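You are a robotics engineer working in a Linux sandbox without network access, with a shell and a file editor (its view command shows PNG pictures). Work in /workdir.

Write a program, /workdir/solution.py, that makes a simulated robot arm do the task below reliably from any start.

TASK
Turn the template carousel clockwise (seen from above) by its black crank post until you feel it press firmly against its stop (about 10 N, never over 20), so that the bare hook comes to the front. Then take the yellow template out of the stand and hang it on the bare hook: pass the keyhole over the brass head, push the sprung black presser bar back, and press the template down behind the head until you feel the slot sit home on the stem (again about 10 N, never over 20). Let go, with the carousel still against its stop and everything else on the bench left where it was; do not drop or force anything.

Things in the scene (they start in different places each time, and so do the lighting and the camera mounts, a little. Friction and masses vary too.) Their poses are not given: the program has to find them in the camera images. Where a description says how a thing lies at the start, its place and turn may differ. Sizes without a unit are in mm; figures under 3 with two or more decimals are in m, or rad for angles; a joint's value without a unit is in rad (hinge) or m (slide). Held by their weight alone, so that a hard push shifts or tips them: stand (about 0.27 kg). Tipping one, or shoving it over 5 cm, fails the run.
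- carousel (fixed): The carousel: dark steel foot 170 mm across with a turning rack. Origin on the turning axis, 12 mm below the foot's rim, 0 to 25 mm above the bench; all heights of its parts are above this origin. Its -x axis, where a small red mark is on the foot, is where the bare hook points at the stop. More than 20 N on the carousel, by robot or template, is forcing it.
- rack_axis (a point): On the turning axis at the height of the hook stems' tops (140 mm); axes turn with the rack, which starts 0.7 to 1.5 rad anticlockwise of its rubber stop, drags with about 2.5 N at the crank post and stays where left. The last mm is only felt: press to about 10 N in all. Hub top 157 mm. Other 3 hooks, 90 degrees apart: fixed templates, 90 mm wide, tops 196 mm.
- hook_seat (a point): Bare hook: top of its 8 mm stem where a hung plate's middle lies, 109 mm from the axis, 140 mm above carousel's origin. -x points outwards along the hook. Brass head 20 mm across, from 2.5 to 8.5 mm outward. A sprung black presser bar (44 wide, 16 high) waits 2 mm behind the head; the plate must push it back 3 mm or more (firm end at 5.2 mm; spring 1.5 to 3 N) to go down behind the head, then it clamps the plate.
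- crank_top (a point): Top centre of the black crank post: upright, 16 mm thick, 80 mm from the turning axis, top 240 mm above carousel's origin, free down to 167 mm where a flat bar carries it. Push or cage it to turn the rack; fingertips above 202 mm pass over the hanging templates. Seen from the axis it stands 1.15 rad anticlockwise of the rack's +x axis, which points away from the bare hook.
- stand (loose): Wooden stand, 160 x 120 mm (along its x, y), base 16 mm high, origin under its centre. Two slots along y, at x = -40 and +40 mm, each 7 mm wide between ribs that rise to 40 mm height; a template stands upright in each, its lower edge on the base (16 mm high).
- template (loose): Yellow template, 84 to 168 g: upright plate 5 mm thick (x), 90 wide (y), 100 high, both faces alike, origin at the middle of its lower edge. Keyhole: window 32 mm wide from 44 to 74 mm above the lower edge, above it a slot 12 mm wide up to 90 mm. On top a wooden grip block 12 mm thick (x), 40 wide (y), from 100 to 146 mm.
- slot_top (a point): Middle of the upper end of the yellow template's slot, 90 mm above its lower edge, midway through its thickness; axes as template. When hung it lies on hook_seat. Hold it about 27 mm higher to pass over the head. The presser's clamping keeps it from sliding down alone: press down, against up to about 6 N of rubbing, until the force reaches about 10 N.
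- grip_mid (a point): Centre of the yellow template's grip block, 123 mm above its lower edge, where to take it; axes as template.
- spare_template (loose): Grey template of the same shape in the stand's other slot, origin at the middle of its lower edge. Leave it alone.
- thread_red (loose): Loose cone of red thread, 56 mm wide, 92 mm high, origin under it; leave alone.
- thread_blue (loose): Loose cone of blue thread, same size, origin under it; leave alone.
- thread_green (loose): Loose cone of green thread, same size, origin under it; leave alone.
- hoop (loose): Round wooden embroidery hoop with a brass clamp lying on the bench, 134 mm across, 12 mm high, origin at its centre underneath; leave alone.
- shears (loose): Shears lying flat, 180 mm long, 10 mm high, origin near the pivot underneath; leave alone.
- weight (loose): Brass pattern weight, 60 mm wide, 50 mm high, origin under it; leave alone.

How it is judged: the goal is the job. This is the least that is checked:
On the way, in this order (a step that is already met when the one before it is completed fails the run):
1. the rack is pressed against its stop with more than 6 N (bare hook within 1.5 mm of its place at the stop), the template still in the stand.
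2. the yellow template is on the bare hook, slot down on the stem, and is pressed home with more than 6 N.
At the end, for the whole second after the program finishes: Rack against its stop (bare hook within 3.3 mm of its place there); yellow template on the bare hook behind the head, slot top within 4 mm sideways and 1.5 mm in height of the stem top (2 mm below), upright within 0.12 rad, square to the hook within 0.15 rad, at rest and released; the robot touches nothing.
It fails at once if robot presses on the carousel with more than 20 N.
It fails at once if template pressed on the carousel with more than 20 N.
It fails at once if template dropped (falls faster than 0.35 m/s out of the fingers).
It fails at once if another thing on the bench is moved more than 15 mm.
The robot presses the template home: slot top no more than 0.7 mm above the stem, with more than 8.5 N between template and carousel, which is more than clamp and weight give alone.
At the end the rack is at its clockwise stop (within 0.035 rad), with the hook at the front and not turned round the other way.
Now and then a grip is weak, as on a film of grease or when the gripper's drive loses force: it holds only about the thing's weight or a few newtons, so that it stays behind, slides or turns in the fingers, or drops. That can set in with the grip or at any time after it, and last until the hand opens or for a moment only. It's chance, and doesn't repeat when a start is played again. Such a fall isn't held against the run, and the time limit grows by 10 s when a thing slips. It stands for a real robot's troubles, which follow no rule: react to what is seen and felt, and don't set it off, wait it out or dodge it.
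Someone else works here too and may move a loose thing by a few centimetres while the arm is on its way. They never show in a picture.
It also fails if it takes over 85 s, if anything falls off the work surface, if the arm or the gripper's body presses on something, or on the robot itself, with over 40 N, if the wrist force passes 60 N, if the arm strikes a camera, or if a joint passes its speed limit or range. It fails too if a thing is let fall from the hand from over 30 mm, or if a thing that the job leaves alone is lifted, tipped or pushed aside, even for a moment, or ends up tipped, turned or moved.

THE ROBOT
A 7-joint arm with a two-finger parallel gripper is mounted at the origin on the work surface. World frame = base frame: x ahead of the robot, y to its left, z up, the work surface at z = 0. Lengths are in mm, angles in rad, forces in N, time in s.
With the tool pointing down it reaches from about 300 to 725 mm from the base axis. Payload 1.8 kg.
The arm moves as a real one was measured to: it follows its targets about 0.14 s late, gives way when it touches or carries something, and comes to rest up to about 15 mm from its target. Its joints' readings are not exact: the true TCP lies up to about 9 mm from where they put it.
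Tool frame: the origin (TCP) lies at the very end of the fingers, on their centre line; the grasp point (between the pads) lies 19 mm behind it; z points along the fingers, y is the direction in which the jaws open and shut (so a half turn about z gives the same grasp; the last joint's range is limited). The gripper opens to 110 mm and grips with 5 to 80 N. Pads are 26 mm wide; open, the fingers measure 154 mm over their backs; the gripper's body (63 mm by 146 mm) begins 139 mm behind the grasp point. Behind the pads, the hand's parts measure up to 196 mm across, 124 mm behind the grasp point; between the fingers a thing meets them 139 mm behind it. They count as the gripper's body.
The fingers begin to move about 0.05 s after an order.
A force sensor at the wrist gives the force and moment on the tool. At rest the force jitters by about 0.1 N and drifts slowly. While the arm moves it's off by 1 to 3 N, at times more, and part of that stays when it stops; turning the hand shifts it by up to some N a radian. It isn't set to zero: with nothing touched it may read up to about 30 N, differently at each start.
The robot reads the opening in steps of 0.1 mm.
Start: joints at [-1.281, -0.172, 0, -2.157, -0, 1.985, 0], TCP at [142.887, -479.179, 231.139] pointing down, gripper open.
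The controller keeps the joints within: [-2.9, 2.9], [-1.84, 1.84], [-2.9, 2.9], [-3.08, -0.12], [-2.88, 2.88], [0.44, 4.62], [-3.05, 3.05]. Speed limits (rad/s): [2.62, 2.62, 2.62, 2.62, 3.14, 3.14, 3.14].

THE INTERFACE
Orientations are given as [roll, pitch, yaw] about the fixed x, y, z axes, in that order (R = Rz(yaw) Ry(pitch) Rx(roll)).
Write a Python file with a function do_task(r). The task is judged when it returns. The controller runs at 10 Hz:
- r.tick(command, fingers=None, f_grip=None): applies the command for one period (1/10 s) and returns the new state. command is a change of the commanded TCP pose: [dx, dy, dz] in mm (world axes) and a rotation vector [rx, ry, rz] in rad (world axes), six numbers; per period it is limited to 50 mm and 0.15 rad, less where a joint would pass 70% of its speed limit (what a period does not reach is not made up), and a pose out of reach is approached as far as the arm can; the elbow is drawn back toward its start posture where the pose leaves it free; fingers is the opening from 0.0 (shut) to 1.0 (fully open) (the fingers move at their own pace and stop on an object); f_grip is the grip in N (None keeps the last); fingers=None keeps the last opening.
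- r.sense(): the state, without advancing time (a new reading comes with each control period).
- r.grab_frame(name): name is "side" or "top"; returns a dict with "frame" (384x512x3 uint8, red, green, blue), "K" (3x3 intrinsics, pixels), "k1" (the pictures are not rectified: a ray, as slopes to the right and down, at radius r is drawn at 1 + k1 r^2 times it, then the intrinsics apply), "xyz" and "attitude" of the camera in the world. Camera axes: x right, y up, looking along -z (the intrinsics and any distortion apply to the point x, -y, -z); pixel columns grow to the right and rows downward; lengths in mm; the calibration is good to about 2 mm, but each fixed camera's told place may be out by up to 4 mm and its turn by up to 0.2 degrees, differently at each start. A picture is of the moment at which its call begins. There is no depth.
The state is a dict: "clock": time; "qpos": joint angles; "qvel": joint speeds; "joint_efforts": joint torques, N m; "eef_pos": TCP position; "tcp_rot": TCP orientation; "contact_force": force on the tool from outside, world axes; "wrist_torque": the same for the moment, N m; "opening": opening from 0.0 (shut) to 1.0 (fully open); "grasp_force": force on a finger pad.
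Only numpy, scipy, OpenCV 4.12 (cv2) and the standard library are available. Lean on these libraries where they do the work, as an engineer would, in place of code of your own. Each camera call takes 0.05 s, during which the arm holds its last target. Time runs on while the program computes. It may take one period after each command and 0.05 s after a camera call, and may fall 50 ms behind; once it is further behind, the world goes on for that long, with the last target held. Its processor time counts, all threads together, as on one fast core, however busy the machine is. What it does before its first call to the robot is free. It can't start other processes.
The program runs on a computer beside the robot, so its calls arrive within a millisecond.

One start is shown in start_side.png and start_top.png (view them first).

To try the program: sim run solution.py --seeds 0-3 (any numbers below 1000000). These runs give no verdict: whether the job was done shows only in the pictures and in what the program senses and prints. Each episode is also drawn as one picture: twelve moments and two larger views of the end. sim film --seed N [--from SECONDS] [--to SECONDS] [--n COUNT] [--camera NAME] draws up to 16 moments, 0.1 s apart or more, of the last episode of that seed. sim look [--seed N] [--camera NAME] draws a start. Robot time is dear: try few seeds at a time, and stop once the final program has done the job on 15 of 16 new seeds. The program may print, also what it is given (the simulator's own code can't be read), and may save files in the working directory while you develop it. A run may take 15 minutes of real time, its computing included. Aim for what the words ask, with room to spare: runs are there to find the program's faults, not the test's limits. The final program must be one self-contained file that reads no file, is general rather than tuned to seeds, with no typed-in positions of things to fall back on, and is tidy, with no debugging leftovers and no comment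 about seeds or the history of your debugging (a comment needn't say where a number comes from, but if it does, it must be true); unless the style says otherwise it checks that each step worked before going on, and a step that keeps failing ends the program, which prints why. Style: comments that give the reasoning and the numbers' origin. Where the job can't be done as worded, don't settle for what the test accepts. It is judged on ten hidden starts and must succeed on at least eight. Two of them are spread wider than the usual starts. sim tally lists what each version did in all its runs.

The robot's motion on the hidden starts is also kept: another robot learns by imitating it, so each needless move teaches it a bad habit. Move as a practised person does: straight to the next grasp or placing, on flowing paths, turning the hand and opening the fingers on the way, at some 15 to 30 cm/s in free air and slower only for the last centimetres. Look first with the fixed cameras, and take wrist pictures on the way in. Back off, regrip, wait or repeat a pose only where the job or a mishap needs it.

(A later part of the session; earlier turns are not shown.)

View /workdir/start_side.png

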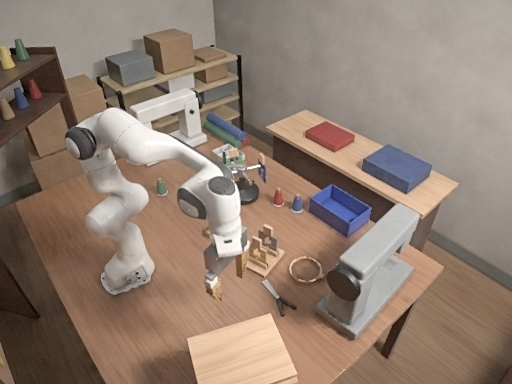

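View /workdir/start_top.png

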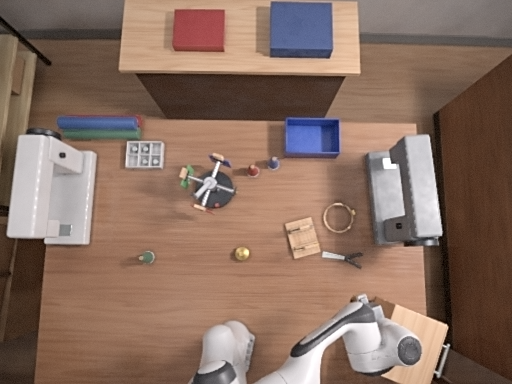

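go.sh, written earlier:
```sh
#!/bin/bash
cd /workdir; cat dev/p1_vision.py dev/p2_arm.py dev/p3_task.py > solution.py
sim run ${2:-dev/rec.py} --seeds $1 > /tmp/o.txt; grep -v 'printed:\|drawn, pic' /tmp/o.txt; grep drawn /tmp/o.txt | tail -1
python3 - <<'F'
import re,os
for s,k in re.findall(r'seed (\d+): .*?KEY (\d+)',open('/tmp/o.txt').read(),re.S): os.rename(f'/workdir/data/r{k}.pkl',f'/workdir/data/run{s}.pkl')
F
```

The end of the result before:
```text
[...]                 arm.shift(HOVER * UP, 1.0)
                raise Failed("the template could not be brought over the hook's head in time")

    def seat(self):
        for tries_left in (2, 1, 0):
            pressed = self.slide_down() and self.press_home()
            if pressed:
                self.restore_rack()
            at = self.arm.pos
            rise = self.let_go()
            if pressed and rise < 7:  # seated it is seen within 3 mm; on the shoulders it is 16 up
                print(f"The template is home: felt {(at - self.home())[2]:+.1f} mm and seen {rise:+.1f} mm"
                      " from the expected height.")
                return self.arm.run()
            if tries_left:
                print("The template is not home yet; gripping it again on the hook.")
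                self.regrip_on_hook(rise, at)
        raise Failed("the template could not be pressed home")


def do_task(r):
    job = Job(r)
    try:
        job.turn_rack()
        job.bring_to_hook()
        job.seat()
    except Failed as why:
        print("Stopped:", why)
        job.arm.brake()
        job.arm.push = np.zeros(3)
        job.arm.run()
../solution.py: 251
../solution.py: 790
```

```bash
cd /workdir && cat dev/go.sh && cat dev/p1_vision.py dev/p2_arm.py dev/p3_task.py > solution.py && wc -l dev/p*.py && cat dev/p2_arm.py
```

```bash
cd /workdir && cat dev/p3_task.py
```

```bash
cd /workdir && cat dev/p1_vision.py
```

```text
#!/bin/bash
cd /workdir; cat dev/p1_vision.py dev/p2_arm.py dev/p3_task.py > solution.py
sim run ${2:-dev/rec.py} --seeds $1 > /tmp/o.txt; grep -v 'printed:\|drawn, pic' /tmp/o.txt; grep drawn /tmp/o.txt | tail -1
python3 - <<'F'
import re,os
for s,k in re.findall(r'seed (\d+): .*?KEY (\d+)',open('/tmp/o.txt').read(),re.S): os.rename(f'/workdir/data/r{k}.pkl',f'/workdir/data/run{s}.pkl')
F
  387 dev/p1_vision.py
  235 dev/p2_arm.py
  582 dev/p3_task.py
    5 dev/pl.py
   22 dev/probe.py
 1231 total
# ---------------------------------------------------------------------------------------------
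# The arm

DT = 0.1
CRUISE, RAMP = 265.0, 0.7  # speed in free air, and the time taken to reach it
# Franka Panda geometry (a, d, twist in quarter turns), which reproduces the reported TCP.
LINKS = [(0, 333, 0), (0, 0, -1), (0, 316, 1), (82.5, 0, 1), (-82.5, 384, -1), (0, 0, 1), (88, 0, 1)]
FLANGE, TOOL = 107.0, 348.3
# Springs, dampers, dry friction and gravity error (SI units) of a model that replays logged
# free moves to about 1 mm: an impedance in each joint plus one at the flange.
JOINT_K, JOINT_D = np.diag([40, 30, 50, 25, 35, 25, 10.0]), np.diag([4, 6, 5, 5, 3, 2, 1.0])
FLANGE_K, FLANGE_D = np.diag([400, 400, 400, 15, 15, 15.0]), np.diag([37, 37, 37, 2, 2, 2.0])
FRICTION = np.array([1.2, 1.43, 0.44, 0.99, 0.85, 0.35, 0.4])
SAG = np.array([0, 1.43, 0, -0.68, 0, 0, 0])
MASS = np.array([1.5, 1.5, 4.0])  # kg allowed for along x, y, z when speeding up or slowing down
TO_MM = np.array([1000, 1000, 1000, 1, 1, 1.0])
TRIM_LIMIT = np.array([0.03, 0.03, 0.03, 0.2, 0.2, 0.2])
CUBE = box("", (-1, 1), (-1, 1), (-1, 1))[0]


def link_frames(joints):
    frame, frames = np.eye(4), []
    for (a, d, twist), angle in zip(LINKS, joints):
        ca, sa, c, s = 1 - abs(twist), twist, np.cos(angle), np.sin(angle)
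        frame = frame @ [[c, -s, 0, a], [s * ca, c * ca, -sa, -sa * d], [s * sa, c * sa, ca, ca * d], [0, 0, 0, 1]]
        frames.append(frame)
    return np.array(frames)


def jacobian(frames, reach):
    axes, point = frames[:, :3, 2], frames[-1, :3, 3] + reach * frames[-1, :3, 2]
    return np.hstack([np.cross(axes, point - frames[:, :3, 3]) / 1000, axes]).T


def ease(t, span):
    """Progress from 0 to 1: speed rises and falls as a half cosine, and is steady in between."""
    ramp = min(RAMP, span / 2)

    def rise(u):
        return 0.0 if u < 0 else u - ramp / 2 if u > ramp else (u - ramp / np.pi * np.sin(np.pi * u / ramp)) / 2

    return (rise(t) - rise(t - span + ramp)) / (span - ramp)


def travel_time(step):
    return max(1.0, np.linalg.norm(step) / CRUISE + RAMP)


def run_up(t, span=0.4):
    """Distance covered at unit speed, gathered evenly over the first moments."""
    return max(t, 0.0) ** 2 / (2 * span) if t < span else t - span / 2


def attitude(plan):
    """Fingers down at the planned yaw, leaning outwards only where the elbow would lock.

    Shoulder to wrist is 719 mm with the arm straight; each rad of lean saves about 370 mm.
    """
    x, y, z, yaw = plan
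    stretch = np.hypot(np.hypot(x, y) - LINKS[6][0], z + TOOL - LINKS[0][1])
    lean = 6 * np.logaddexp(0, (stretch - 678) / 6) / 370
    axis = unit(np.arctan2(y, x) - np.pi / 2)
    return Rotation.from_rotvec(lean * axis) * Rotation.from_euler("xyz", [np.pi, 0, yaw])


def twist(start, end):
    """The motion (m, rad) from one point of the plan to another."""
    return np.r_[end[:3] - start[:3], (attitude(end) * attitude(start).inv()).as_rotvec()] / TO_MM


class Arm:
    """Follows a plan of (x, y, z, yaw) with the fingers pointing down.

    The plan is a sum of smooth strokes that may overlap, so corners are rounded and a new
    sighting bends the path without stopping it.
    """

    def __init__(self, robot):
        self.robot, self.t = robot, 0.0
        self.read(robot.sense())
        self.sent_pos, self.sent_rot = self.pos, self.rot
        self.rest, self.strokes, self.ends = np.append(self.pos, self.state["tcp_rot"][2]), [], 0.0
        self.trim, self.rub = np.zeros(6), np.zeros(7)
        self.push = np.zeros(3)  # force to exert on purpose
        self.soft = []  # directions in which an error is a contact, not to be corrected
        self.opening, self.grip = FULL_OPENING, 20.0
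        self.finger_order, self.finger_speed = FULL_OPENING, 60.0
        self.lever = TOOL - 10  # height of the moment's reference point above the contact
        self.wrenches = [self.wrench]
        self.tare()

    def read(self, state):
        self.state, self.read_at, self.busy_since = state, self.t, time.process_time()
        self.pos, self.rot = np.array(state["eef_pos"]), Rotation.from_euler("xyz", state["tcp_rot"])
        self.wrench = np.r_[state["contact_force"], state["wrist_torque"]]
        self.gap = state["opening"] * FULL_OPENING

    def tare(self, count=4):
        self.zero = np.median(self.wrenches[-count:], 0)

    @property
    def force(self):
        return (self.wrench - self.zero)[:3]

    @property
    def moment(self):
        return (self.wrench - self.zero)[3:]

    def felt(self, direction):
        """The force opposing a push in this direction.

        Sideways it is taken from the moment, which is far less noisy in motion than the force.
        """
        if abs(direction[2]) > 0.5:
            return -self.force @ direction
        return -np.cross(UP, self.moment) @ direction / (self.lever / 1000)

    def plan(self, t=None):
        t = self.t if t is None else t
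        return self.rest + sum(shape(t - start) for start, shape in self.strokes)

    @property
    def goal(self):
        return self.plan(max(self.ends, self.t))

    def add(self, shape, span=0.0, delay=0.0):
        self.strokes.append((self.t + delay, shape))
        self.ends = max(self.ends, self.t + delay + span)

    def shift(self, step, span, delay=0.0, turn=0.0):
        step = np.append(step, turn)
        self.add(lambda t: ease(t, span) * step, span, delay)

    def head_for(self, point, yaw, span, delay=0.0):
        self.shift(point - self.goal[:3], span, delay, yaw - self.goal[3])

    def creep(self, velocity, delay=0.0):
        self.add(lambda t: run_up(t) * np.append(velocity, 0), 0.0, delay)

    def halt(self):
        """End the plan where it is, or in the soft directions where the hand is."""
        self.rest, self.strokes, self.ends = self.plan(), [], self.t
        for axis in self.soft:
            self.rest[:3] += axis * (axis @ (self.pos - self.rest[:3]))

    def brake(self, span=0.4):
        """Drop the plan and slow down evenly."""
        speed = (self.plan(self.t + 0.01) - self.plan()) / 0.01
        self.halt()
        self.add(lambda t: speed * (min(t, span) - run_up(min(t, span), span)), span)

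    def relax(self):
        self.halt()
        self.push, self.soft = np.zeros(3), []

    def set_fingers(self, opening, speed=70.0):
        self.opening, self.finger_speed = opening, speed
        if opening > self.gap > self.finger_order:  # letting go starts from where the pads are
            self.finger_order = self.gap

    def tick(self):
        frames = link_frames(self.state["qpos"])
        tool, flange = jacobian(frames, TOOL), jacobian(frames, FLANGE)
        inverse = np.linalg.pinv(tool)
        due, now, soon, later = (self.plan(t) for t in (self.read_at, self.t, self.t + DT, self.t + 2 * DT))
        speed, ahead = twist(soon, later) / DT, twist(now, later) / 2
        error = np.r_[due[:3] - self.pos, (attitude(due) * self.rot.inv()).as_rotvec()] / TO_MM
        for axis in self.soft:
            error[:3] -= axis * (axis @ error[:3])
        # Each joint gets 90 % of its friction in the way it ought to move (more would make it
        # hunt). The controller's own drift of the elbow counts as wanted motion.
        elbow = (np.eye(7) - inverse @ tool) @ self.state["qvel"]
        self.rub = np.clip(self.rub + (inverse @ (ahead + 0.4 * error) + elbow * DT) / 0.001, -1, 1)
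        torque = (0.9 * FRICTION * self.rub - SAG + tool[:3].T @ self.push
                  + (JOINT_D + flange.T @ FLANGE_D @ flange) @ (inverse @ speed + elbow))
        torque += flange[:3].T @ (MASS * (later - 2 * soon + now)[:3] / DT ** 2 / 1000)
        # What the model misses is trimmed away, though not at speed, where errors are passing.
        gain = 0.15 / (1 + (np.linalg.norm(speed[:3]) / 0.15) ** 2)
        self.trim = np.clip(self.trim + gain * error, -TRIM_LIMIT, TRIM_LIMIT)
        stretch = tool @ np.linalg.solve(JOINT_K + flange.T @ FLANGE_K @ flange, torque)
        lead = (stretch + self.trim + 0.4 * error + 0.024 * speed) * TO_MM
        move = soon[:3] + lead[:3] - self.sent_pos
        turn = (Rotation.from_rotvec(lead[3:]) * attitude(soon) * self.sent_rot.inv()).as_rotvec()
        # Staying inside the controller's limits keeps our copy of its target true.
        move, turn = move / max(1, np.linalg.norm(move) / 48), turn / max(1, np.linalg.norm(turn) / 0.145)
        self.sent_pos, self.sent_rot = self.sent_pos + move, Rotation.from_rotvec(turn) * self.sent_rot
        self.finger_order += np.clip(self.opening - self.finger_order, -self.finger_speed * DT, self.finger_speed * DT)
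        state = self.robot.tick([*move, *turn], self.finger_order / FULL_OPENING, self.grip)
        self.t += DT
        self.read(state)
        self.wrenches.append(self.wrench)

    def pace(self):
        """Called during long computations, to keep the arm moving meanwhile."""
        if time.process_time() - self.busy_since > 0.065:
            self.tick()

    def run(self, but=0.0, until=lambda: False):
        """Follow the plan to `but` seconds before its end; True if `until` cut it short."""
        while self.t < self.ends - but - 1e-6:
            self.tick()
            if until():
                return True
        return False

    def wait(self, seconds):
        for _ in range(round(seconds / DT)):
            self.tick()

    def lean(self, direction, newtons):
        """One step of force control along a soft direction; returns the force felt against it."""
        felt = self.felt(direction)
        self.push = self.push + direction * np.clip(0.35 * (newtons - felt), -2.0, 1.5)
        return felt

    def give_way(self, direction):
        """One step of yielding to whatever pushes the hand with more than 0.5 N along a direction."""
        felt = self.felt(direction)
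        self.rest[:3] -= direction * np.clip(0.8 * (felt - np.clip(felt, -0.5, 0.5)), -1, 1)

    def look(self, camera):
        """A picture, with the pixels marked that the arm may cover."""
        shot = self.robot.grab_frame(camera)
        self.t += 0.05
        self.busy_since = time.process_time() - 0.03
        frames, hand = link_frames(self.state["qpos"]), self.rot.as_matrix()
        joints = frames[:, :3, 3]
        blockers = [np.vstack([a + 70 * CUBE, b + 70 * CUBE]) for a, b in zip(joints[:-1], joints[1:])]
        wide = self.gap / 2
        for part in (box("", (-60, 90), (-60, 60), (-400, -225)), box("", (-38, 38), (-100, 100), (-245, -135)),
                     *(box("", (-17, 17), (s * (wide - 2), s * (wide + 24)), (-135, 3)) for s in (-1, 1))):
            blockers.append(self.pos + part[0] @ hand.T)
        return View(shot, np.append(self.pos, self.state["tcp_rot"][2]), blockers, slides=camera == "side")
```

```text
# ---------------------------------------------------------------------------------------------
# The job

CRANK_TIP = 214.0  # fingertip height on the post: 26 mm of overlap, 12 mm above the limit of 202
GRIP_TIP = 110.0  # fingertip height on the template: on the block, and clear of the hook's head
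HOVER = 62.0  # above the grasp, where the fingertips are 26 mm over the block
CARRY_Z = 284.0  # the lower edge then passes 12 mm over the grey template, the tallest loose thing
ENTRY = 27.0  # above home, where the window is centred on the head
STANDOFF = 42.0  # in front of home; the head stands out 11 mm
GRIP, DRAG, FIRM = 50.0, 2.5, 10.0  # N: on the block; of the rack; "about 10 N"
# Mean differences between sight and touch in trial hangs. The TCP falls short of its reading,
# radially, by about 3 mm at the crank and as much again at stand and hook; HOLD_BIAS is what
# then remained (inwards, across, up); HELD_SLIDE is how the side camera's slide for the held
# template differed from that for the carousel.
SHORTFALL = 3.0
HOLD_BIAS = np.array([-1.3, 2.0, -2.6])
HELD_SLIDE = np.array([1.1, 0.2])


class Slipped(Exception):
    """The grip on the template has gone weak or is lost."""


class Job:
    """Places are "seen" (top camera's frame) unless they have been through for_arm()."""

    def __init__(self, robot):
        self.arm = Arm(robot)
        self.carousel = self.stand = None  # poses, as their models take them
        self.stand_sketch = None  # the stand in the side picture, to notice if it is moved
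        self.offset = np.zeros(3)  # the arm's reading minus the seen place, found at the crank
        self.hold = None  # TCP relative to the slot top, in the template's axes
        self.tries = [(0, 5), (0, -5), (5, 0), (-5, 0)]  # across and up, should the keyhole miss
        self.touched_at = None  # the sensor reading from which on the rack may have been tugged

    def for_arm(self, point):
        return point + self.offset + SHORTFALL * unit(np.arctan2(point[1], point[0]))

    def press(self, direction, newtons, gave_way):
        """Build up a force against something firm; True once it has stood for 0.3 s.

        The aim is 0.2 N high because sticky joints make the force creep up from below.
        """
        arm, steady = self.arm, 0
        for _ in range(30):
            steady = steady + 1 if abs(arm.lean(direction, newtons + 0.2) - newtons) < 0.7 else 0
            if steady == 3:
                return True
            if gave_way():
                break
            arm.tick()
        return False

    # ---- Turning the rack

    def post(self, angle=None):
        return self.carousel[:3] + POST_R * unit((self.carousel[3] if angle is None else angle) + POST_ANGLE)

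    def crank_yaw(self):
        """The jaws lie along the post's path, so a pad pushes it squarely without needing a grip.

        The hand is turned back 0.1 rad, as the post trails it by the cage's play and the arm's
        give, and by more if the last joint would come within 0.25 rad of its limit of 3.05.
        """
        angle, stop = self.carousel[3:5]
        x, y, _ = self.post(stop)
        last_joint = np.arctan2(y, x) - (stop - 0.25 + POST_ANGLE - np.pi)
        return angle + POST_ANGLE - np.pi + max(0.1, last_joint - 2.8)

    def go_to_crank(self):
        """Set off on the top picture; the side one, clear only near the end, adds the height."""
        arm, top = self.arm, self.arm.look("top")
        self.carousel = spot_carousel(top)
        clear_z = POST_TOP + 25 + 22  # over the post of the highest carousel
        span = travel_time(self.post()[:2] - arm.pos[:2])
        arm.shift((clear_z - arm.pos[2]) * UP, 0.6 * span)
        arm.head_for(np.append(self.post()[:2], clear_z), self.crank_yaw(), span)
        arm.set_fingers(52)
        self.carousel, (sketch,) = fit([top], carousel_model, self.carousel, [20, 20, 0, .2, 0, 0, 0], pace=arm.pace)
        if sketch.match < 0.55:  # a good fit explains 0.8 or more
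            raise Failed("the carousel was not found in the top picture")
        self.carousel[4] = spot_stop(top, self.carousel)
        arm.head_for(np.append(self.for_arm(self.post())[:2], clear_z), self.crank_yaw(), 1.0)
        self.stand = spot_stand(top, self.carousel, arm.pace)
        arm.run(but=0.8)
        side = arm.look("side")
        self.carousel, _ = fit([side], carousel_model, self.carousel, [0, 0, 0, 0, 0, 15, 15], (2.5, 1.5), arm.pace)
        self.carousel, _ = fit([top, side], carousel_model, self.carousel, [30, 30, 50, 0, 0, 30, 30], (1.0,), arm.pace)
        return [top, side]

    def straddle_post(self, outward):
        arm = self.arm
        point = self.for_arm(self.post()) + CRANK_TIP * UP + outward * unit(self.carousel[3] + POST_ANGLE)
        for opening in (52, 85):
            arm.set_fingers(opening)
            arm.head_for(point, self.crank_yaw(), 1.1)
            arm.tare(8)
            if not arm.run(but=0.1, until=lambda: arm.force[2] > 7):
                return
            arm.halt()
            arm.set_fingers(85)
            arm.shift(25 * UP, 0.7)
            arm.run()
        raise Failed("the fingers keep landing on the crank post")

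    def turn_to_stop(self):
        """Swing the caged post round, slow into the stop and press; True if the stop was felt."""
        arm, (start, stop) = self.arm, self.carousel[3:5]
        sweep = max(start - stop - 0.13, 0.0)  # at a creep for the last 10 mm, the error of sight
        span, rate = 0.9 + 0.8 * sweep, 22 / POST_R
        quick = max(sweep - rate * run_up(span), 0.0)

        def arc(t):
            turned = quick * ease(t, span) + rate * run_up(t)
            return np.append(self.post(start - turned) - self.post(start), -turned)

        arm.tare(3)
        arm.set_fingers(POST_THICK + 9, 50)
        arm.add(arc, span)
        began, drags, stalled = arm.t, [], 0
        while stalled < 2:
            along, before = unit(arm.plan()[3] + np.pi / 2), arm.pos
            arm.soft, arm.push = [along, np.cross(UP, along), UP], along * DRAG * ease(arm.t - began, 0.6)
            arm.tick()
            felt, speed = arm.felt(along), (arm.pos - before) @ along / DT
            if speed > 12 and felt > 1:
                drags.append(felt)
            # The stop is a hand that no longer advances although it pushes well above the drag.
            stalled = 2 if felt > FIRM else stalled + 1 if speed < 8 and felt > DRAG + 2 else 0
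            if arm.t > arm.ends + 2.0:
                return False
        arm.halt()
        arm.push, at_stop = along * felt, arm.pos
        # Turning the hand shifts the sensor, so 8 N are added to the drag as it has just read.
        drag = np.clip(np.median(drags[-8:] or [DRAG]), DRAG - 0.5, DRAG + 2)
        return self.press(along, drag + 8, lambda: (arm.pos - at_stop) @ along > 8)

    def leave_crank(self):
        """Let go and rise; returns where the post stood by the arm's own reading.

        The pushing pad fixes it along the jaws. Across them it follows from the moment about the
        tool axis, which falls with the force in proportion to the post's distance from that axis.
        """
        arm, pressed = self.arm, len(self.arm.wrenches) - 3
        across, jaws, tool = arm.rot.as_matrix().T
        middle = arm.pos + jaws * (arm.gap - POST_THICK) / 2
        arm.push = arm.push * 0.3
        arm.set_fingers(46)
        arm.tick()
        arm.relax()
        arm.shift((POST_TOP - CRANK_TIP + 24) * UP, 0.8)
        arm.wait(0.3)
        wrenches = np.array(arm.wrenches[pressed:])
        return middle + across * np.polyfit(wrenches[:, :3] @ jaws, wrenches[:, 3:] @ tool, 1)[0] * 1000

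    def turn_rack(self):
        """Ends with the hand on its way to the stand, and every pose refined."""
        arm = self.arm
        first_views = self.go_to_crank()
        start = self.carousel.copy()
        for outward in (0, 9, -9):  # a post that escapes has slid off one edge of the pad
            self.straddle_post(outward)
            pressed = self.turn_to_stop()
            views = [arm.look("top"), arm.look("side")]
            felt_post = self.leave_crank()
            # What was felt counts as the stop only if the rack is seen to point at the red mark.
            self.carousel[3] = self.carousel[4]
            self.carousel, sketches = fit(views, carousel_model, self.carousel, [0, 0, 0, .3, 0, 0, 0], (2.0, 1.0), arm.pace)
            if pressed and sketches[0].match > 0.55 and abs(self.carousel[3] - self.carousel[4]) < 0.15:
                break
            self.refind_rack(views, start[3])
        else:
            raise Failed("the rack could not be pressed against its stop")
        self.set_off_for_stand(views)
        start, _ = fit(first_views, carousel_model, start, [30, 30, 50, .2, 0, 30, 30], (0.8, 0.6), arm.pace)
        start[3] = self.carousel[3]
        self.carousel, _ = fit(views, carousel_model, start, [.5, .5, 1.5, .2, 0, .7, .7], (0.6,), arm.pace)
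        self.offset = (felt_post - self.post()) * [1, 1, 0]
        print(f"The rack is at its stop; the arm and the top camera differ by {np.linalg.norm(self.offset):.1f} mm.")

    def refind_rack(self, views, start):
        """After a failed turn: find the rack's angle anew and move over the post."""
        arm, found = self.arm, []
        for angle in np.arange(self.carousel[4], start + 0.2, 0.2):
            self.carousel[3] = angle
            pose, sketches = fit(views, carousel_model, self.carousel, [0, 0, 0, .2, 0, 0, 0], (2.0, 1.0), arm.pace)
            found.append((sum(s.match for s in sketches), pose[3]))
        self.carousel[3] = max(found)[1]
        arm.head_for(np.append(self.post()[:2], arm.goal[2]), self.crank_yaw(), 1.5)
        arm.run(but=0.2)

    # ---- Taking the template

    def slot_top(self):
        x, y, angle, along, _, rise = self.stand[:6]
        return np.array([x, y, BASE_TOP + SLOT_TOP + rise]) + rot_z(angle) @ [SLOT_X, along, 0]

    def grasp_yaw(self):
        """Of the two equal grasps, the one with the hand turned as the hook will need it."""
        return self.carousel[3] + wrap(self.stand[2] - self.carousel[3], np.pi) - np.pi / 2

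    def head_for_grasp(self, above, span, delay=0.0):
        point = self.for_arm(self.slot_top()) + (GRIP_TIP - SLOT_TOP + above) * UP
        self.arm.head_for(point, self.grasp_yaw(), span, delay)

    def set_off_for_stand(self, views):
        """Head for where the stand was at first, find it afresh, and veer to the yellow template."""
        arm = self.arm
        way, turn = np.append(self.stand[:2] - arm.goal[:2], 0), self.grasp_yaw() - arm.goal[3]
        arm.shift(way, max(travel_time(way), RAMP + abs(turn)), turn=turn)  # at most 1 rad/s
        beyond_rack = arm.t + RAMP / 2 + 220 / CRUISE  # 220 mm from the post; until then stay high
        self.stand = spot_stand(views[0], self.carousel, arm.pace)
        self.stand[-2:] = self.carousel[-2:]
        self.stand, sketches = fit(views, stand_model, self.stand, [20, 20, .2, 0, 0, 0, 4, 4], (1.5, 1.0), arm.pace)
        if min(s.match for s in sketches) < 0.3:  # a good fit explains 0.6 or more
            raise Failed("the stand was not found")
        if sum(s.yellowness("yellow") - s.yellowness("grey") for s in sketches) < 0:
            self.stand[2] += np.pi
        self.head_for_grasp(arm.goal[2] - BASE_TOP - GRIP_TIP, max(arm.ends - arm.t, 1.0))
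        self.head_for_grasp(HOVER, 1.1, max(arm.ends - 0.9, beyond_rack - 0.2, arm.t) - arm.t)
        self.stand, sketches = fit(views, stand_model, self.stand, [9, 9, .1, 3, 3, 0, 9, 9], (0.8, 0.6), arm.pace)
        self.stand_sketch = sketches[1]

    def stand_moved(self):
        """Check the stand in the side picture, and follow it if someone has moved it."""
        arm, side = self.arm, self.arm.look("side")
        slip = stand_slip(self.stand_sketch, side, self.stand)
        if not slip.any():
            return False
        pose = self.stand + np.append(slip, np.zeros(6))
        pose, (sketch,) = fit([side], stand_model, pose, [15, 15, .3, 0, 0, 0, 0, 0], (2.0, 1.2, 0.8, 0.6), arm.pace)
        if sketch.match < 0.4 or np.hypot(*(pose - self.stand)[:2]) < 3:
            return False
        self.stand, self.stand_sketch = pose, sketch
        return True

    def find_template_again(self):
        """After a mishap it may stand further along its slot, or on top of a rib."""
        side, found = self.arm.look("side"), []
        for rise in (0.0, RIB_TOP - BASE_TOP):
            pose = self.stand.copy()
            pose[5] = rise
            found.append(fit([side], stand_model, pose, [2, 2, .03, 6, 1, 0, 0, 0], pace=self.arm.pace))
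        self.stand, (sketch,) = max(found, key=lambda f: f[1][0].match)
        if sketch.yellowness("yellow") < self.stand_sketch.yellowness("yellow") - 0.12:
            raise Failed("the template slipped from the fingers and is not in the stand")

    def reach_block(self):
        """Come down round the grip block, watching the stand until the fingers are there."""
        arm = self.arm
        arm.set_fingers(46)
        for _ in range(4):
            self.head_for_grasp(HOVER, 0.7)
            arm.run(but=0.5)
            if self.stand_moved():
                self.head_for_grasp(HOVER, 0.7)
                arm.run(but=0.3)
            self.head_for_grasp(0, 1.1)
            arm.tare(8)

            def blocked():
                return arm.force[2] > 6

            if not (arm.run(but=0.7, until=blocked) or self.stand_moved() or arm.run(but=0.2, until=blocked)
                    or self.stand_moved()):
                return
            arm.brake(0.2)
            arm.shift((BASE_TOP + GRIP_TIP + HOVER - arm.goal[2]) * UP, 0.8)
            arm.run(but=0.2)
            self.stand_moved()
        raise Failed("the fingers could not get round the grip block")

    def close_on_block(self):
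        """Close, slowly at the last and yielding, so that the light stand is not shoved."""
        arm = self.arm
        arm.grip = GRIP
        for _ in range(20):
            arm.set_fingers(0, 80 if arm.finger_order > 24 else 40)
            if arm.gap < 24:
                arm.give_way(unit(arm.goal[3] + np.pi / 2))
            else:
                arm.tare(2)
            arm.tick()
            if arm.state["grasp_force"] > 0.95 * GRIP and arm.t >= arm.ends:
                break
        arm.set_fingers(0)
        return abs(arm.gap - BLOCK_THICK) < 4 and not self.weak()  # the pads give by 2 mm

    def weak(self):
        return self.arm.state["grasp_force"] < 0.9 * GRIP

    def lost(self):
        return self.arm.gap < BLOCK_THICK / 2

    def take(self):
        arm = self.arm
        if not self.close_on_block():
            raise Slipped
        reach = (arm.pos - self.for_arm(self.slot_top())) @ rot_z(arm.goal[3] + np.pi / 2)
        self.hold = reach * [0, 1, 1] + HOLD_BIAS  # the jaws centre its thickness

    def put_back(self, grasp):
        """A weak grip is only cured by opening, and the template may have slid or turned in it,
        so stand it where it was taken and get ready to take it afresh."""
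        arm = self.arm
        arm.brake()
        arm.push, arm.soft = np.zeros(3), []
        arm.run(but=0.2)
        way = (grasp - arm.goal)[:3] * [1, 1, 0]
        if np.linalg.norm(way) > 3 and not self.lost():
            # It can hang up to 36 mm lower than it did before it falls out.
            self.carry_over(way, grasp[3], CARRY_Z + 30, grasp[2] + 70, 0.2)
            arm.run(but=0.2, until=self.lost)
        if not self.lost():
            arm.tare(2)
            arm.creep(-26 * UP)
            while arm.plan()[2] > grasp[2] + 1 and arm.force[2] < 4 and not self.lost():
                arm.tick()
        arm.brake(0.2)
        if self.lost():  # it may have stayed in the stand, or dropped back into it
            arm.set_fingers(46)
            arm.shift(max(grasp[2] + HOVER - arm.goal[2], 0) * UP, 0.6)
            self.head_for_grasp(HOVER, travel_time(grasp[:3] - arm.goal[:3]), 0.2)
            arm.run(but=0.3)
            self.find_template_again()
            self.reach_block()
        else:
            arm.set_fingers(26)  # narrow, so that it cannot fall over if it stands on a rib
            arm.wait(0.4)
            self.find_template_again()
            self.head_for_grasp(0, 0.6)
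            arm.run(but=0.2)

    # ---- Hanging it

    def hook(self):
        return self.carousel[:3] - HOOK_R * unit(self.carousel[3]) + HOOK_Z * UP

    def home(self):
        """The TCP's place when the held template is hung."""
        return self.for_arm(self.hook()) + rot_z(self.carousel[3]) @ self.hold

    def carry_over(self, way, yaw, top_z, end_z, delay):
        """An arch: up, across above the grey template, and down, keeping wide of the rack."""
        arm, inward = self.arm, unit(self.carousel[3])
        span = travel_time(way)
        arm.shift((top_z - arm.goal[2]) * UP, 1.3)
        # A line up to 0.2 rad off the hook's face clears the rack. Of a steeper one, the excess is
        # covered first when it leads away from the rack, and last when it leads towards it.
        slack, short = 0.2 * np.linalg.norm(way), max(0.6 * span, 1.0)
        depth = way @ inward - np.clip(way @ inward, -slack, slack)
        arm.shift(depth * inward, short, delay + (span - short if depth > 0 else 0))
        turn = yaw - arm.goal[3]
        arm.shift(way - depth * inward, span, delay)
        arm.shift(0 * UP, max(0.8 * span, 2.2 * abs(turn)), delay, turn)
        arm.shift((end_z - top_z) * UP, 1.1, delay + span - 0.65)

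    def watch_grip(self):
        if self.weak():
            raise Slipped

    def carry(self):
        arm, inward = self.arm, unit(self.carousel[3])
        front = self.home() + ENTRY * UP - STANDOFF * inward
        self.carry_over((front - arm.goal[:3]) * [1, 1, 0], self.carousel[3] - np.pi / 2,
                        CARRY_Z, front[2], 0.6)  # by 0.6 s it is well out of the slot
        arm.shift(13 * inward, 1.1, arm.ends - arm.t - 0.4)  # rounds the corner into the approach
        arm.run(but=1.5, until=self.watch_grip)

    def sight_template(self):
        """Refine the hold from three side pictures, taken on the way in next to the hook."""
        arm, views = self.arm, []
        for _ in range(3):
            arm.wait(0.2)
            self.watch_grip()
            views.append(arm.look("side"))

        def held_model(pose, view):
            heading = view.hand[3] + np.pi / 2
            tcp = 2 * view.hand[:3] - self.for_arm(view.hand[:3])
            return template_model(np.append(tcp - rot_z(heading) @ pose[:3], heading), view)

        pose = np.r_[self.hold, self.carousel[-2:] + HELD_SLIDE]
        pose, sketches = fit(views, held_model, pose, [1.2, 1.6, 1.8, 1, 1], (1.2, 0.6), arm.pace)
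        if max(s.match for s in sketches) < 0.35:  # in its place it gives 0.5 or more
            raise Slipped
        self.hold = pose[:3]

    def pass_over_head(self):
        """Push the window over the head and the presser back to its firm end; False if blocked.

        The head stops the plate 13 mm sooner than the presser's end, which tells the two apart.
        """
        arm, inward, home = self.arm, unit(self.carousel[3]), self.home()
        speed, span = 18.0, max(arm.ends - arm.t, 0.9)
        arm.head_for(home + ENTRY * UP - (15 + speed * run_up(span)) * inward, arm.goal[3], span)
        arm.creep(speed * inward)
        arm.run(until=self.watch_grip)
        arm.tare(5)
        arm.soft, self.touched_at = [inward], self.touched_at or len(arm.wrenches)
        while arm.felt(inward) < 4.3 and (arm.pos - home) @ inward < 14:  # the spring gives 3 N at most
            arm.tick()
            self.watch_grip()
        arm.halt()
        arm.push = arm.felt(inward) * inward
        return -3.5 < (arm.pos - home) @ inward < 14

    def back_off(self):
        arm, inward = self.arm, unit(self.carousel[3])
        arm.relax()
        arm.shift(inward * min(inward @ (self.home() - arm.goal[:3]) - 30, 0), 0.8)
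        arm.run(but=0.2)

    def slide_down(self):
        """Go down behind the head, giving way sideways so that the slot finds the stem.

        Returns True on meeting something firm near home. The window's shoulders would stop it
        16 mm higher; then it is worked sideways until it drops.
        """
        arm, home_z = self.arm, self.home()[2]
        inward, across = rot_z(self.carousel[3]).T[:2]
        arm.soft = [inward, UP]
        for _ in range(3):
            arm.push = arm.push * [1, 1, 0] - UP
            arm.creep(-20 * UP)
            while arm.force[2] < 6.5:
                if arm.pos[2] < home_z - 8.5:  # so the fingers are sliding down the block
                    arm.halt()
                    return False
                # Once the head covers the slot, just balancing the spring rubs least.
                arm.lean(inward, 4.0 if arm.pos[2] > home_z + 12 else 2.5)
                arm.give_way(across)
                arm.tick()
            arm.halt()
            arm.push = arm.push * [1, 1, 0] - 6.5 * UP
            if arm.pos[2] < home_z + 8:
                return True
            if not self.work_loose(inward, across):
                break
        return False

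    def work_loose(self, inward, across):
        arm, stuck_z = self.arm, self.arm.pos[2]

        def dropped():
            arm.lean(-UP, 6.0)
            arm.lean(inward, 3.8)
            return arm.pos[2] < stuck_z - 2.5

        side = -1 if arm.felt(across) > 0.4 else 1  # failing a hint, towards the rack's stop
        for step in (4.5, -9.0, 12.0):
            arm.shift(side * step * across, abs(step) / 6)
            freed = arm.run(until=dropped)
            arm.halt()
            if freed:
                return True
        return False

    def press_home(self):
        arm, seated_z = self.arm, self.arm.pos[2]

        def sliding():
            arm.lean(unit(self.carousel[3]), 2.5)
            return arm.pos[2] < min(seated_z - 4, self.home()[2] - 8.5)

        return self.press(-UP, FIRM + 0.4, sliding)  # the sensor's zero is good to about 0.6 N

    def restore_rack(self):
        """Nudge the rack back against its stop if the template may have drawn it off.

        Its drag is 1.8 N at the hook; a tug of two thirds of that counts. This comes after the
        press so that the two forces do not add up.
        """
        arm = self.arm
        inward, across = rot_z(self.carousel[3]).T[:2]
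        moments = (np.array(arm.wrenches[self.touched_at:]) - arm.zero)[:, 3:]
        tug = 1000 * (moments @ inward / arm.lever - moments[:, 2] / HOOK_R).max()
        if tug < 1.2:
            return
        arm.halt()
        arm.push = arm.push * [1, 1, 0] - 2.5 * UP
        arm.soft = [inward, across, UP]
        limit = arm.pos @ across + (6 if tug < 2 else 12)  # the slot's play is 4 mm
        for _ in range(20):
            if self.weak() or arm.lean(across, 4.0) > 2.9 or arm.pos @ across > limit:
                break
            arm.tick()

    def let_go(self):
        """Open, rise clear, and return how far above its seat the template is seen to hang."""
        arm = self.arm
        arm.halt()
        arm.push = np.zeros(3)
        arm.tick()
        arm.set_fingers(36, 90)
        arm.tick()
        arm.relax()
        arm.shift(62 * UP, 1.1, 0.1)
        arm.run(but=0.3)
        side = arm.look("side")
        poses = [np.r_[self.hook() + rise * UP, self.carousel[3], self.carousel[-2:]] for rise in (0, 10, 20)]
        found = [fit([side], template_model, pose, [0, 0, 10, 0, 2, 2], (1.5, 0.8), arm.pace) for pose in poses]
        pose, (sketch,) = max(found, key=lambda f: f[1][0].match)
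        if sketch.match < 0.35:  # a good fit explains 0.6 or more
            raise Failed("the template is not to be seen on the hook")
        return pose[2] - self.hook()[2]

    def regrip_on_hook(self, rise, at):
        arm = self.arm
        self.hold[2] = GRIP_TIP - SLOT_TOP
        arm.head_for(np.append(at[:2], self.home()[2] + max(rise, 0)), arm.goal[3], 1.1)
        arm.run(but=0.2)
        self.close_on_block()
        if self.lost():
            raise Failed("the template could not be gripped again on the hook")

    def enter(self):
        """Get the head through the window, trying a little to one side after a miss."""
        arm = self.arm
        self.sight_template()
        sighted = self.hold
        for attempt in range(3):
            if self.pass_over_head():
                return
            # The moment about the vertical tells if the head struck left or right of the window.
            struck = 1000 * arm.moment[2] / max(arm.felt(unit(self.carousel[3])), 1.0)
            self.back_off()
            if attempt == 0 and abs(struck) > 6:
                self.hold = sighted + [0, 5 * np.sign(struck), 0]
            elif attempt < 2:
                self.hold = sighted + [0, *self.tries[0]]
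                self.tries.append(self.tries.pop(0))
        raise Slipped  # the likeliest reason for so large a miss

    def bring_to_hook(self):
        arm = self.arm
        arm.lever = TOOL + GRIP_TIP - 70  # the hook touches some 70 mm above the lower edge
        self.reach_block()
        while True:
            grasp = arm.goal
            try:
                self.take()
                grasp = arm.goal
                self.carry()
                return self.enter()
            except Slipped:
                print("The template is not held as it should be; setting it down to take it afresh.")
                if np.linalg.norm(arm.pos - self.hook()) < 70:
                    self.back_off()
                self.put_back(grasp)
            if arm.t > 66:  # another try takes 13 s of the 85 allowed
                arm.shift(HOVER * UP, 1.0)
                raise Failed("the template could not be brought over the hook's head in time")

    def seat(self):
        for tries_left in (2, 1, 0):
            pressed = self.slide_down() and self.press_home()
            if pressed:
                self.restore_rack()
            at = self.arm.pos
            rise = self.let_go()
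            if pressed and rise < 7:  # seated it is seen within 3 mm; on the shoulders it is 16 up
                print(f"The template is home: felt {(at - self.home())[2]:+.1f} mm and seen {rise:+.1f} mm"
                      " from the expected height.")
                return self.arm.run()
            if tries_left:
                print("The template is not home yet; gripping it again on the hook.")
                self.regrip_on_hook(rise, at)
        raise Failed("the template could not be pressed home")


def do_task(r):
    job = Job(r)
    try:
        job.turn_rack()
        job.bring_to_hook()
        job.seat()
    except Failed as why:
        print("Stopped:", why)
        job.arm.brake()
        job.arm.push = np.zeros(3)
        job.arm.run()
```

```text
"""Turn the template carousel to its stop and hang the yellow template on the bare hook.

Units are mm, rad, N and s. Three ideas carry the program:
  * Things are only some 40 pixels across, so they are located by drawing their shapes into the
    camera's picture and adjusting the pose until drawing and picture agree.
  * Cameras and arm disagree by up to a centimetre, more than the keyhole forgives. Pressing the
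    crank against the stop tells where the post really is for the arm, which removes most of that.
  * The arm is a soft spring with sticky joints, so its targets are offset to cancel lag and
    friction, and every contact is finished under force control.
"""
import time

import cv2
import numpy as np
from scipy.spatial.transform import Rotation

cv2.setNumThreads(1)  # all threads are charged to the robot's clock, so more of them gain nothing

# Sizes from the task description.
HOOK_R, HOOK_Z = 109.0, 140.0
POST_R, POST_TOP, POST_ANGLE, POST_THICK = 80.0, 240.0, 1.15, 16.0
BASE_TOP, RIB_TOP, SLOT_X = 16.0, 40.0, 40.0
SLOT_TOP, TEMPLATE_TOP, BLOCK_THICK = 90.0, 146.0, 12.0
FULL_OPENING = 110.0
UP = np.array([0.0, 0.0, 1.0])


class Failed(Exception):
    """A step could not be done; the text says why."""


def unit(angle):
    return np.array([np.cos(angle), np.sin(angle), 0.0])


def wrap(angle, period=2 * np.pi):
    return (angle + period / 2) % period - period / 2


def rot_z(angle):
    return np.array([unit(angle), unit(angle + np.pi / 2), UP]).T


# ---------------------------------------------------------------------------------------------
# Shapes. A solid is (corners, faces); a face is (paint, its corners, outward normal or None).
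# Faces of one paint share a colour, which is learnt from each picture. Sizes that the task does
# not state (spokes, hub, ribs, mark) were fitted to pictures from both cameras.

BOX_FACES = [(0, 1, 3, 2), (4, 5, 7, 6), (0, 1, 5, 4), (2, 3, 7, 6), (0, 2, 6, 4), (1, 3, 7, 5)]
BOX_NORMALS = np.kron(np.eye(3), [[-1], [1]])
OUTLINE = slice(None)


def box(paint, xs, ys, zs, shaded=False, turn=0.0):
    corners = np.array([(x, y, z) for x in xs for y in ys for z in zs], float) @ rot_z(turn).T
    if not shaded:
        return corners, [(paint, OUTLINE, None)]
    return corners, [(f"{paint} {i}", list(face), BOX_NORMALS[i]) for i, face in enumerate(BOX_FACES)]


def rod(paint, start, end, radius, cap=None, sides=12):
    start, end = np.array(start, float), np.array(end, float)
    a, b = np.linalg.svd((end - start)[None])[2][1:]
    around = np.linspace(0, 2 * np.pi, sides, endpoint=False)[:, None]
    ring = radius * (np.cos(around) * a + np.sin(around) * b)
    faces = [(paint, OUTLINE, None)] + ([(cap, slice(sides, None), None)] if cap else [])
    return np.vstack([start + ring, end + ring]), faces


def template(paint, block):
    """The plate, as six patches around the keyhole, and its grip block."""
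    patches = [((-45, 45), (0, 44)), ((-6, 6), (SLOT_TOP, 100))]
    for s in (-1, 1):
        patches += [((16 * s, 45 * s), (44, 74)), ((6 * s, 45 * s), (74, 100))]
    corners = np.vstack([box(paint, (-2.5, 2.5), ys, zs)[0] for ys, zs in patches])
    firsts = range(0, len(corners), 8)
    faces = [(paint + " edge", slice(i, i + 8), None) for i in firsts]
    faces += [(paint, slice(i + 4 * k, i + 4 * k + 4), BOX_NORMALS[k]) for i in firsts for k in (0, 1)]
    return [(corners, faces), box(block, (-6, 6), (-20, 20), (100, TEMPLATE_TOP), shaded=True)]


def rack():
    post = POST_R * unit(POST_ANGLE)
    solids = [rod("hub side", 117 * UP, 157 * UP, 26, "hub", 16),
              rod("brass", (-111.5, 0, 136), (-117.5, 0, 136), 10),
              box("bar", (-4, 84), (-8.5, 8.5), (161, 167), turn=POST_ANGLE),
              rod("post", post + 167 * UP, post + POST_TOP * UP, POST_THICK / 2)]
    for k in range(4):
        angle = k * np.pi / 2
        face = 109.5 if k == 2 else 106.5  # the bare hook's presser is not pushed back by a plate
        solids += [rod(f"spoke{k}", 26 * unit(angle) + 136 * UP, 97 * unit(angle) + 136 * UP, 6.5, sides=8),
                   box("presser", (face - 6, face), (-22, 22), (130, 146), turn=angle)]
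    return solids


FOOT = [rod("rim", 0 * UP, UP, 84, "floor", 32)]
COLUMN = [box("mark", (-80, -68), (-8.5, 8.5), (12, 21)), rod("column", 12 * UP, 117 * UP, 13)]
RACK = rack()
HUNG = [template(f"plate{k}", f"block{k}") for k in range(3)]
BASE = [box("wood", (-80, 80), (-60, 60), (0, BASE_TOP), shaded=True)]
BASE[0][1][5] = ("floor", *BASE[0][1][5][1:])
RIB = [box("rib", (-3.5, 3.5), (-52, 52), (BASE_TOP, RIB_TOP), shaded=True)]
YELLOW, GREY = template("yellow", "block"), template("grey", "block")


# A model turns a pose into parts (solids, rotation, place, layer); higher layers are drawn later.

def carousel_model(pose, view):
    """pose: x, y, z of the origin, the rack's angle, the foot's angle (= the rack's at its stop)."""
    origin, angle = pose[:3], pose[3]
    parts = [(FOOT, np.diag([1, 1, origin[2] + 12]), origin * [1, 1, 0], 0),  # stretched down to the bench
             (COLUMN, rot_z(pose[4]), origin, 1), (RACK, rot_z(angle), origin, 2)]
    for k, solids in enumerate(HUNG):
        hook = angle + (k - 1) * np.pi / 2
        parts.append((solids, rot_z(hook), origin + HOOK_R * unit(hook) + (HOOK_Z - SLOT_TOP) * UP, 2))
    return parts


def stand_model(pose, view):
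    """pose: x, y, angle, how far along its slot the yellow (+x) and the grey template stand,
    and how far the yellow one is raised."""
    origin, turn = np.array([pose[0], pose[1], 0.0]), rot_z(pose[2])
    upright = [(YELLOW, [SLOT_X, pose[3], BASE_TOP + pose[5]]), (GREY, [-SLOT_X, pose[4], BASE_TOP])]
    upright += [(RIB, [slot + side, 0, 0]) for slot in (-SLOT_X, SLOT_X) for side in (-7, 7)]
    eye_x = (view.eye - origin) @ turn[:, 0]
    return [(BASE, turn, origin, -np.inf)] + [(solids, turn, origin + turn @ at, -abs(eye_x - at[0]))
                                              for solids, at in upright]


def template_model(pose, view):
    """pose: x, y, z of the slot top, and the heading of the plate's normal."""
    return [(YELLOW, rot_z(pose[3]), pose[:3] - SLOT_TOP * UP, 0)]


# ---------------------------------------------------------------------------------------------
# Pictures

class View:
    """One picture with its camera model, and which of its pixels the arm leaves clear."""

    def __init__(self, shot, hand, blockers, slides):
        self.hand = hand  # x, y, z, yaw of the TCP when it was taken
        self.rgb = shot["frame"].astype(np.float32)
        self.eye = np.asarray(shot["xyz"], float)
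        self.axes = Rotation.from_euler("xyz", shot["attitude"]).as_matrix() * [1, -1, -1]
        self.focal, self.centre, self.k1 = np.diag(shot["K"])[:2], shot["K"][:2, 2], shot["k1"]
        # The top camera defines the frame of everything seen. The side camera's disagreement
        # with it is a slide across the line of sight: the last two numbers of every pose.
        self.slide = self.axes[:, :2] * slides
        clear = np.ones(self.rgb.shape[:2], np.uint8)
        for corners in blockers:
            cv2.fillConvexPoly(clear, cv2.convexHull(self.project(corners).round().astype(np.int32)), 0)
        self.clear = clear.astype(np.float32)

    def project(self, points):
        q = (points - self.eye) @ self.axes
        slope = q[..., :2] / q[..., 2:]
        return slope * (1 + self.k1 * (slope ** 2).sum(-1, keepdims=True)) * self.focal + self.centre

    def sample(self, image, points):
        uv = self.project(points).astype(np.float32)
        return cv2.remap(image, uv[..., 0], uv[..., 1], cv2.INTER_LINEAR, borderMode=cv2.BORDER_REPLICATE)


FINE = 5  # shapes are drawn at five times the camera's resolution, then averaged down
CHANNELS = np.array([[.3, .59, .11], [1.2, -1.0, -.2], [-.5, -.9, 1.4]], np.float32)  # grey, two hues


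def smooth(image, sigma):
    return cv2.GaussianBlur(image, (0, 0), sigma)


def spread_out(image, known, default):
    """Continue the known pixels of an image smoothly into the unknown ones."""
    return (smooth(image * known[..., None], 2.0) + 1e-3 * default) / (smooth(known, 2.0)[..., None] + 1e-3)


def through_lens(image):
    """The cameras sharpen brightness and smear colour (widths fitted to their pictures)."""
    grey = image @ CHANNELS[0]
    soft = smooth(grey, 0.7)
    return smooth(image - grey[..., None], 1.4) + (soft + 0.8 * (soft - smooth(soft, 1.3)))[..., None]


def detail(image, blur):
    """Keep edges and drop the slow changes that light and shadow make."""
    image = cv2.transform(image, CHANNELS)
    return smooth(image, blur) - smooth(image, blur + 2.0)


class Sketch:
    """Draws a model into the part of a picture around it."""

    def __init__(self, view, model, pose):
        self.view, self.model, self.paints = view, model, {None: 0, "floor": 1}
        uv = view.project(np.vstack([v @ turn.T + at + view.slide @ pose[-2:]
                                     for solids, turn, at, _ in model(pose, view) for v, _ in solids]))
        size = np.array(view.rgb.shape[1::-1])
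        self.corner = np.clip(uv.min(0).astype(int) - 7, 0, size - 8)
        far = np.clip(uv.max(0).astype(int) + 7, self.corner + 8, size)
        self.crop = np.s_[self.corner[1]:far[1], self.corner[0]:far[0]]
        self.seen, self.clear = view.rgb[self.crop], view.clear[self.crop]
        h, w = self.clear.shape
        self.pixel = np.arange(h * FINE)[:, None] // FINE * w + np.arange(w * FINE) // FINE

    def labels(self, pose):
        """The number of the paint at each fine pixel, far solids first."""
        queue = []
        for solids, turn, at, layer in self.model(pose, self.view):
            at = at + self.view.slide @ pose[-2:]
            eye = (self.view.eye - at) @ turn
            uv = self.view.project(np.vstack([v for v, _ in solids]) @ turn.T + at)
            uv = (((uv - self.corner + 0.5) * FINE - 0.5) * 16).round().astype(np.int32)
            for corners, faces in solids:
                ray = eye - corners.mean(0)
                queue.append((layer, -ray @ ray, uv[:len(corners)], faces, ray))
                uv = uv[len(corners):]
        canvas = np.zeros(self.pixel.shape, np.uint8)
        for _, _, uv, faces, ray in sorted(queue, key=lambda item: item[:2]):
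            for paint, which, normal in faces:
                if normal is None or normal @ ray > 0:
                    label = self.paints.setdefault(paint, len(self.paints))
                    cv2.fillConvexPoly(canvas, cv2.convexHull(uv[which]), label, cv2.LINE_8, 4)
        return canvas

    def learn(self, labels):
        """Take colours from the picture: one per paint, but varying ones for the background
        and for the "floor" (the foot's or base's top), on which the shadows fall."""
        (h, w), n = self.clear.shape, len(self.paints)
        cover = np.bincount((self.pixel * n + labels).ravel(), minlength=h * w * n)
        cover = cover.reshape(h, w, n).astype(np.float32) / FINE ** 2
        pure = (smooth(cover[..., :2], 0.5) > 0.95) * self.clear[..., None]
        self.fields = [spread_out(self.seen, pure[..., k], (self.seen * cover[..., k:k + 1]).sum((0, 1))
                                  / (cover[..., k].sum() + 1e-3)) for k in (0, 1)]
        rest = self.seen - cover[..., :1] * self.fields[0] - cover[..., 1:2] * self.fields[1]
        a = (cover[..., 2:] * self.clear[..., None]).reshape(-1, n - 2)
        area = a.sum(0)
        mean = a.T @ self.seen.reshape(-1, 3) / (area[:, None] + 1e-3)
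        colours = np.linalg.solve(a.T @ a + 0.5 * np.eye(n - 2), a.T @ rest.reshape(-1, 3) + 0.5 * mean)
        self.palette = np.zeros((256, 4), np.uint8)
        self.palette[0, 3] = 255
        self.palette[2:n, :3] = np.clip(colours, 0, 255)
        self.tally = {paint: (area[i - 2], mean[i - 2]) for paint, i in self.paints.items() if i > 1}
        self.near = cv2.dilate((cover[..., 0] < 0.9).astype(np.float32), np.ones((3, 3))) * self.clear

    def draw(self, labels):
        size = self.clear.shape[::-1]
        fine = self.palette.view(np.uint32)[:, 0].take(labels).view(np.uint8).reshape(*labels.shape, 4)
        small = cv2.resize(fine, size, interpolation=cv2.INTER_AREA).astype(np.float32)
        floor = cv2.resize(cv2.compare(labels, 1, cv2.CMP_EQ), size, interpolation=cv2.INTER_AREA)
        return through_lens(small[..., :3] + (small[..., 3:] * self.fields[0] + floor[..., None] * self.fields[1]) / 255)

    def yellowness(self, paint):
        """How yellow a plate looks: low for grey, and lower still for the reddish bench."""
        shares = [share for name, share in self.tally.items() if name.startswith(paint)]
        red, green, blue = np.log(sum(area * colour for area, colour in shares) + 1)
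        return (green - blue) - (red - green)


def fit(views, model, pose, spread, blurs=(1.5, 1.0, 0.6), pace=lambda: None):
    """Adjust a pose until the model's drawings match the views (robust Gauss-Newton).

    spread: how far each number may be trusted to stay from its first value; 0 fixes it.
    Returns the pose and the sketches, each with the share of detail that it explains (match).
    """
    pose, spread = np.array(pose, float), np.asarray(spread, float)
    first, free = pose.copy(), np.flatnonzero(spread)
    # Slopes come from nudges of about a third of a pixel; spreads under 1 belong to angles.
    nudge = np.where(spread[free] < 1, 0.02, 1.5)
    prior = (nudge / spread[free]) ** 2
    sketches = [Sketch(view, model, pose) for view in views]
    for blur in blurs:
        for s in sketches:
            labels = s.labels(pose)
            s.learn(labels)
            s.drawn = s.draw(labels)
            slopes = []
            for step in np.eye(len(pose))[free] * nudge[:, None]:
                change = s.draw(s.labels(pose + step)) - s.draw(s.labels(pose - step))
                slopes.append(detail(change / 2 * s.clear[..., None], blur))
                pace()
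            s.slope = np.stack(slopes, -1)
        for again in (False, True):
            normal, pull = np.diag(prior), prior * (first - pose)[free] / nudge
            for s in sketches:
                if again:
                    s.drawn = s.draw(s.labels(pose))
                miss = detail((s.seen - s.drawn) * s.clear[..., None], blur)
                size = (miss ** 2).sum(-1)
                noise = np.average(size, weights=s.near + 1e-6) + 1.0
                # Neighbouring pixels share their errors, so each counts as a tenth of a measurement.
                weight = 0.1 * s.near / (noise / 3 + size / 6)
                weighted = (s.slope * weight[..., None, None]).reshape(-1, len(free))
                normal = normal + weighted.T @ s.slope.reshape(-1, len(free))
                pull = pull + weighted.T @ miss.ravel()
                s.match = 1 - (size * s.near).sum() / (((detail(s.seen, blur) ** 2).sum(-1) * s.near).sum() + 1e-6)
            pose[free] += np.clip(np.linalg.solve(normal, pull), -4, 4) * nudge
    return pose, sketches


# First guesses come from a plan of the bench, resampled from the top picture.
CELL = 4.0
PLAN = np.stack(np.meshgrid(np.arange(160, 880, CELL), np.arange(-600, 560, CELL), 0.0, indexing="ij"), -1)[:, :, 0]
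IN_REACH = np.abs(np.hypot(PLAN[..., 0], PLAN[..., 1]) - 550) < 260


def plan_tint(view, height):
    """The plan's redness and yellowness relative to the bench's, which cancels the light's colour."""
    plan = np.log(view.sample(view.rgb, PLAN + height * UP) + 4.0)
    plan -= np.median(plan[IN_REACH][::7], 0)
    return plan[..., 0] - plan[..., 1], plan[..., 1] - plan[..., 2]


def best_place(evidence, inside, around):
    """Where the evidence best fills one mask while leaving the other empty: (score, x, y)."""
    score = cv2.filter2D(evidence.astype(np.float32), -1, inside / inside.sum() - around / around.sum())
    at = np.unravel_index(np.where(IN_REACH, score, -1).argmax(), score.shape)
    return score[at], *PLAN[at][:2]


ANGLES = np.arange(-np.pi, np.pi, 0.02)
RAYS = np.array([unit(a) for a in ANGLES])[:, None]


def around(view, image, centre, radii):
    """An image's mean along each ray from a centre, between the given radii."""
    return view.sample(image, centre + RAYS * np.array(radii)[:, None]).mean(1)


def spot_carousel(view):
    """A grey disc, then the four pale spokes and the crank bar above it."""
    red, yellow = plan_tint(view, 24)
    steel = np.clip(-red / 0.15, 0, 1) * np.clip(-yellow / 0.12, 0, 1) * (yellow > -0.5)  # grey, not blue
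    r = np.hypot(*np.mgrid[-28:29, -28:29]) * CELL
    _, x, y = best_place(steel, r < 82, (r > 90) & (r < 112))
    pale, found = smooth(view.rgb.min(-1), 0.7), []
    for origin in [np.array([x + dx, y + dy, 12.0]) for dx in (-6, 0, 6) for dy in (-6, 0, 6)]:  # mid height
        spokes = around(view, pale, origin + 138 * UP, range(35, 96, 6))
        bar = around(view, pale, origin + 167 * UP, range(30, 70, 6))
        total = np.interp(ANGLES + POST_ANGLE, ANGLES, bar, period=2 * np.pi)
        total += sum(np.interp(ANGLES + k * np.pi / 2, ANGLES, spokes, period=2 * np.pi) for k in range(4))
        found.append((total.max(), *origin, ANGLES[total.argmax()]))
    _, *origin, angle = max(found)
    return np.array([*origin, angle, angle - 1.1, 0, 0])  # 1.1: the middle of the stated turn


def spot_stop(view, pose):
    """The rack's angle at its stop, from the red mark on the foot.

    Only a narrow red spot well inside the rim counts, as a red template hangs close by.
    """
    red = around(view, np.maximum(view.rgb[..., 0] - 1.15 * view.rgb[..., 1], 0), pose[:3] + 20 * UP, (69, 72, 75))
    turns = np.arange(0.4, 1.8, 0.01)
    left, mid, right = (np.interp(pose[3] - turns + np.pi + side, ANGLES, red, period=2 * np.pi)
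                        for side in (-0.22, 0, 0.22))
    return pose[3] - turns[(mid - (left + right) / 2).argmax()]


def spot_stand(view, carousel, pace):
    """A 160 x 120 rectangle that is 5 to 12 % less red than the bench but just as yellow."""
    red, yellow = plan_tint(view, BASE_TOP)
    wood = np.clip((0.01 - red) / 0.07, 0, 1) * (red > -0.2) * (np.abs(yellow) < 0.13)
    wood *= view.sample(view.clear, PLAN) * (np.linalg.norm((PLAN - carousel[:3])[..., :2], axis=-1) > 100)
    x, y = np.mgrid[-30:31, -30:31] * CELL
    found = []
    for angle in np.arange(-np.pi / 2, np.pi / 2, np.pi / 24):
        c, s, _ = unit(angle)
        out = np.maximum(np.abs(x * c + y * s) - 80, np.abs(y * c - x * s) - 60)
        found.append((*best_place(wood, out < 0, (out > 2) & (out < 18)), angle))
        pace()
    return np.array([*max(found)[1:], 0, 0, 0, 0, 0])


def stand_slip(before, view, pose):
    """How far the stand has been moved on the bench since an earlier sketch of the same camera."""
    reach = 16  # pixels, some 7 cm
    pattern = detail(before.seen, 1.0) * before.near[..., None]
    rows, cols = before.crop
    crop = np.s_[rows.start:rows.stop + 2 * reach, cols.start:cols.stop + 2 * reach]
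    rgb = np.pad(view.rgb, ((reach, reach), (reach, reach), (0, 0)), "edge")[crop]
    now = detail(rgb, 1.0) * np.pad(view.clear, reach)[crop][..., None]
    pixels = np.subtract(cv2.minMaxLoc(cv2.matchTemplate(now, pattern, cv2.TM_CCORR))[3], reach)
    middle = np.array([pose[0], pose[1], 60.0])
    per_mm = view.project(middle + np.eye(3)[:2]) - view.project(middle)
    return np.linalg.solve(per_mm.T, pixels)
```

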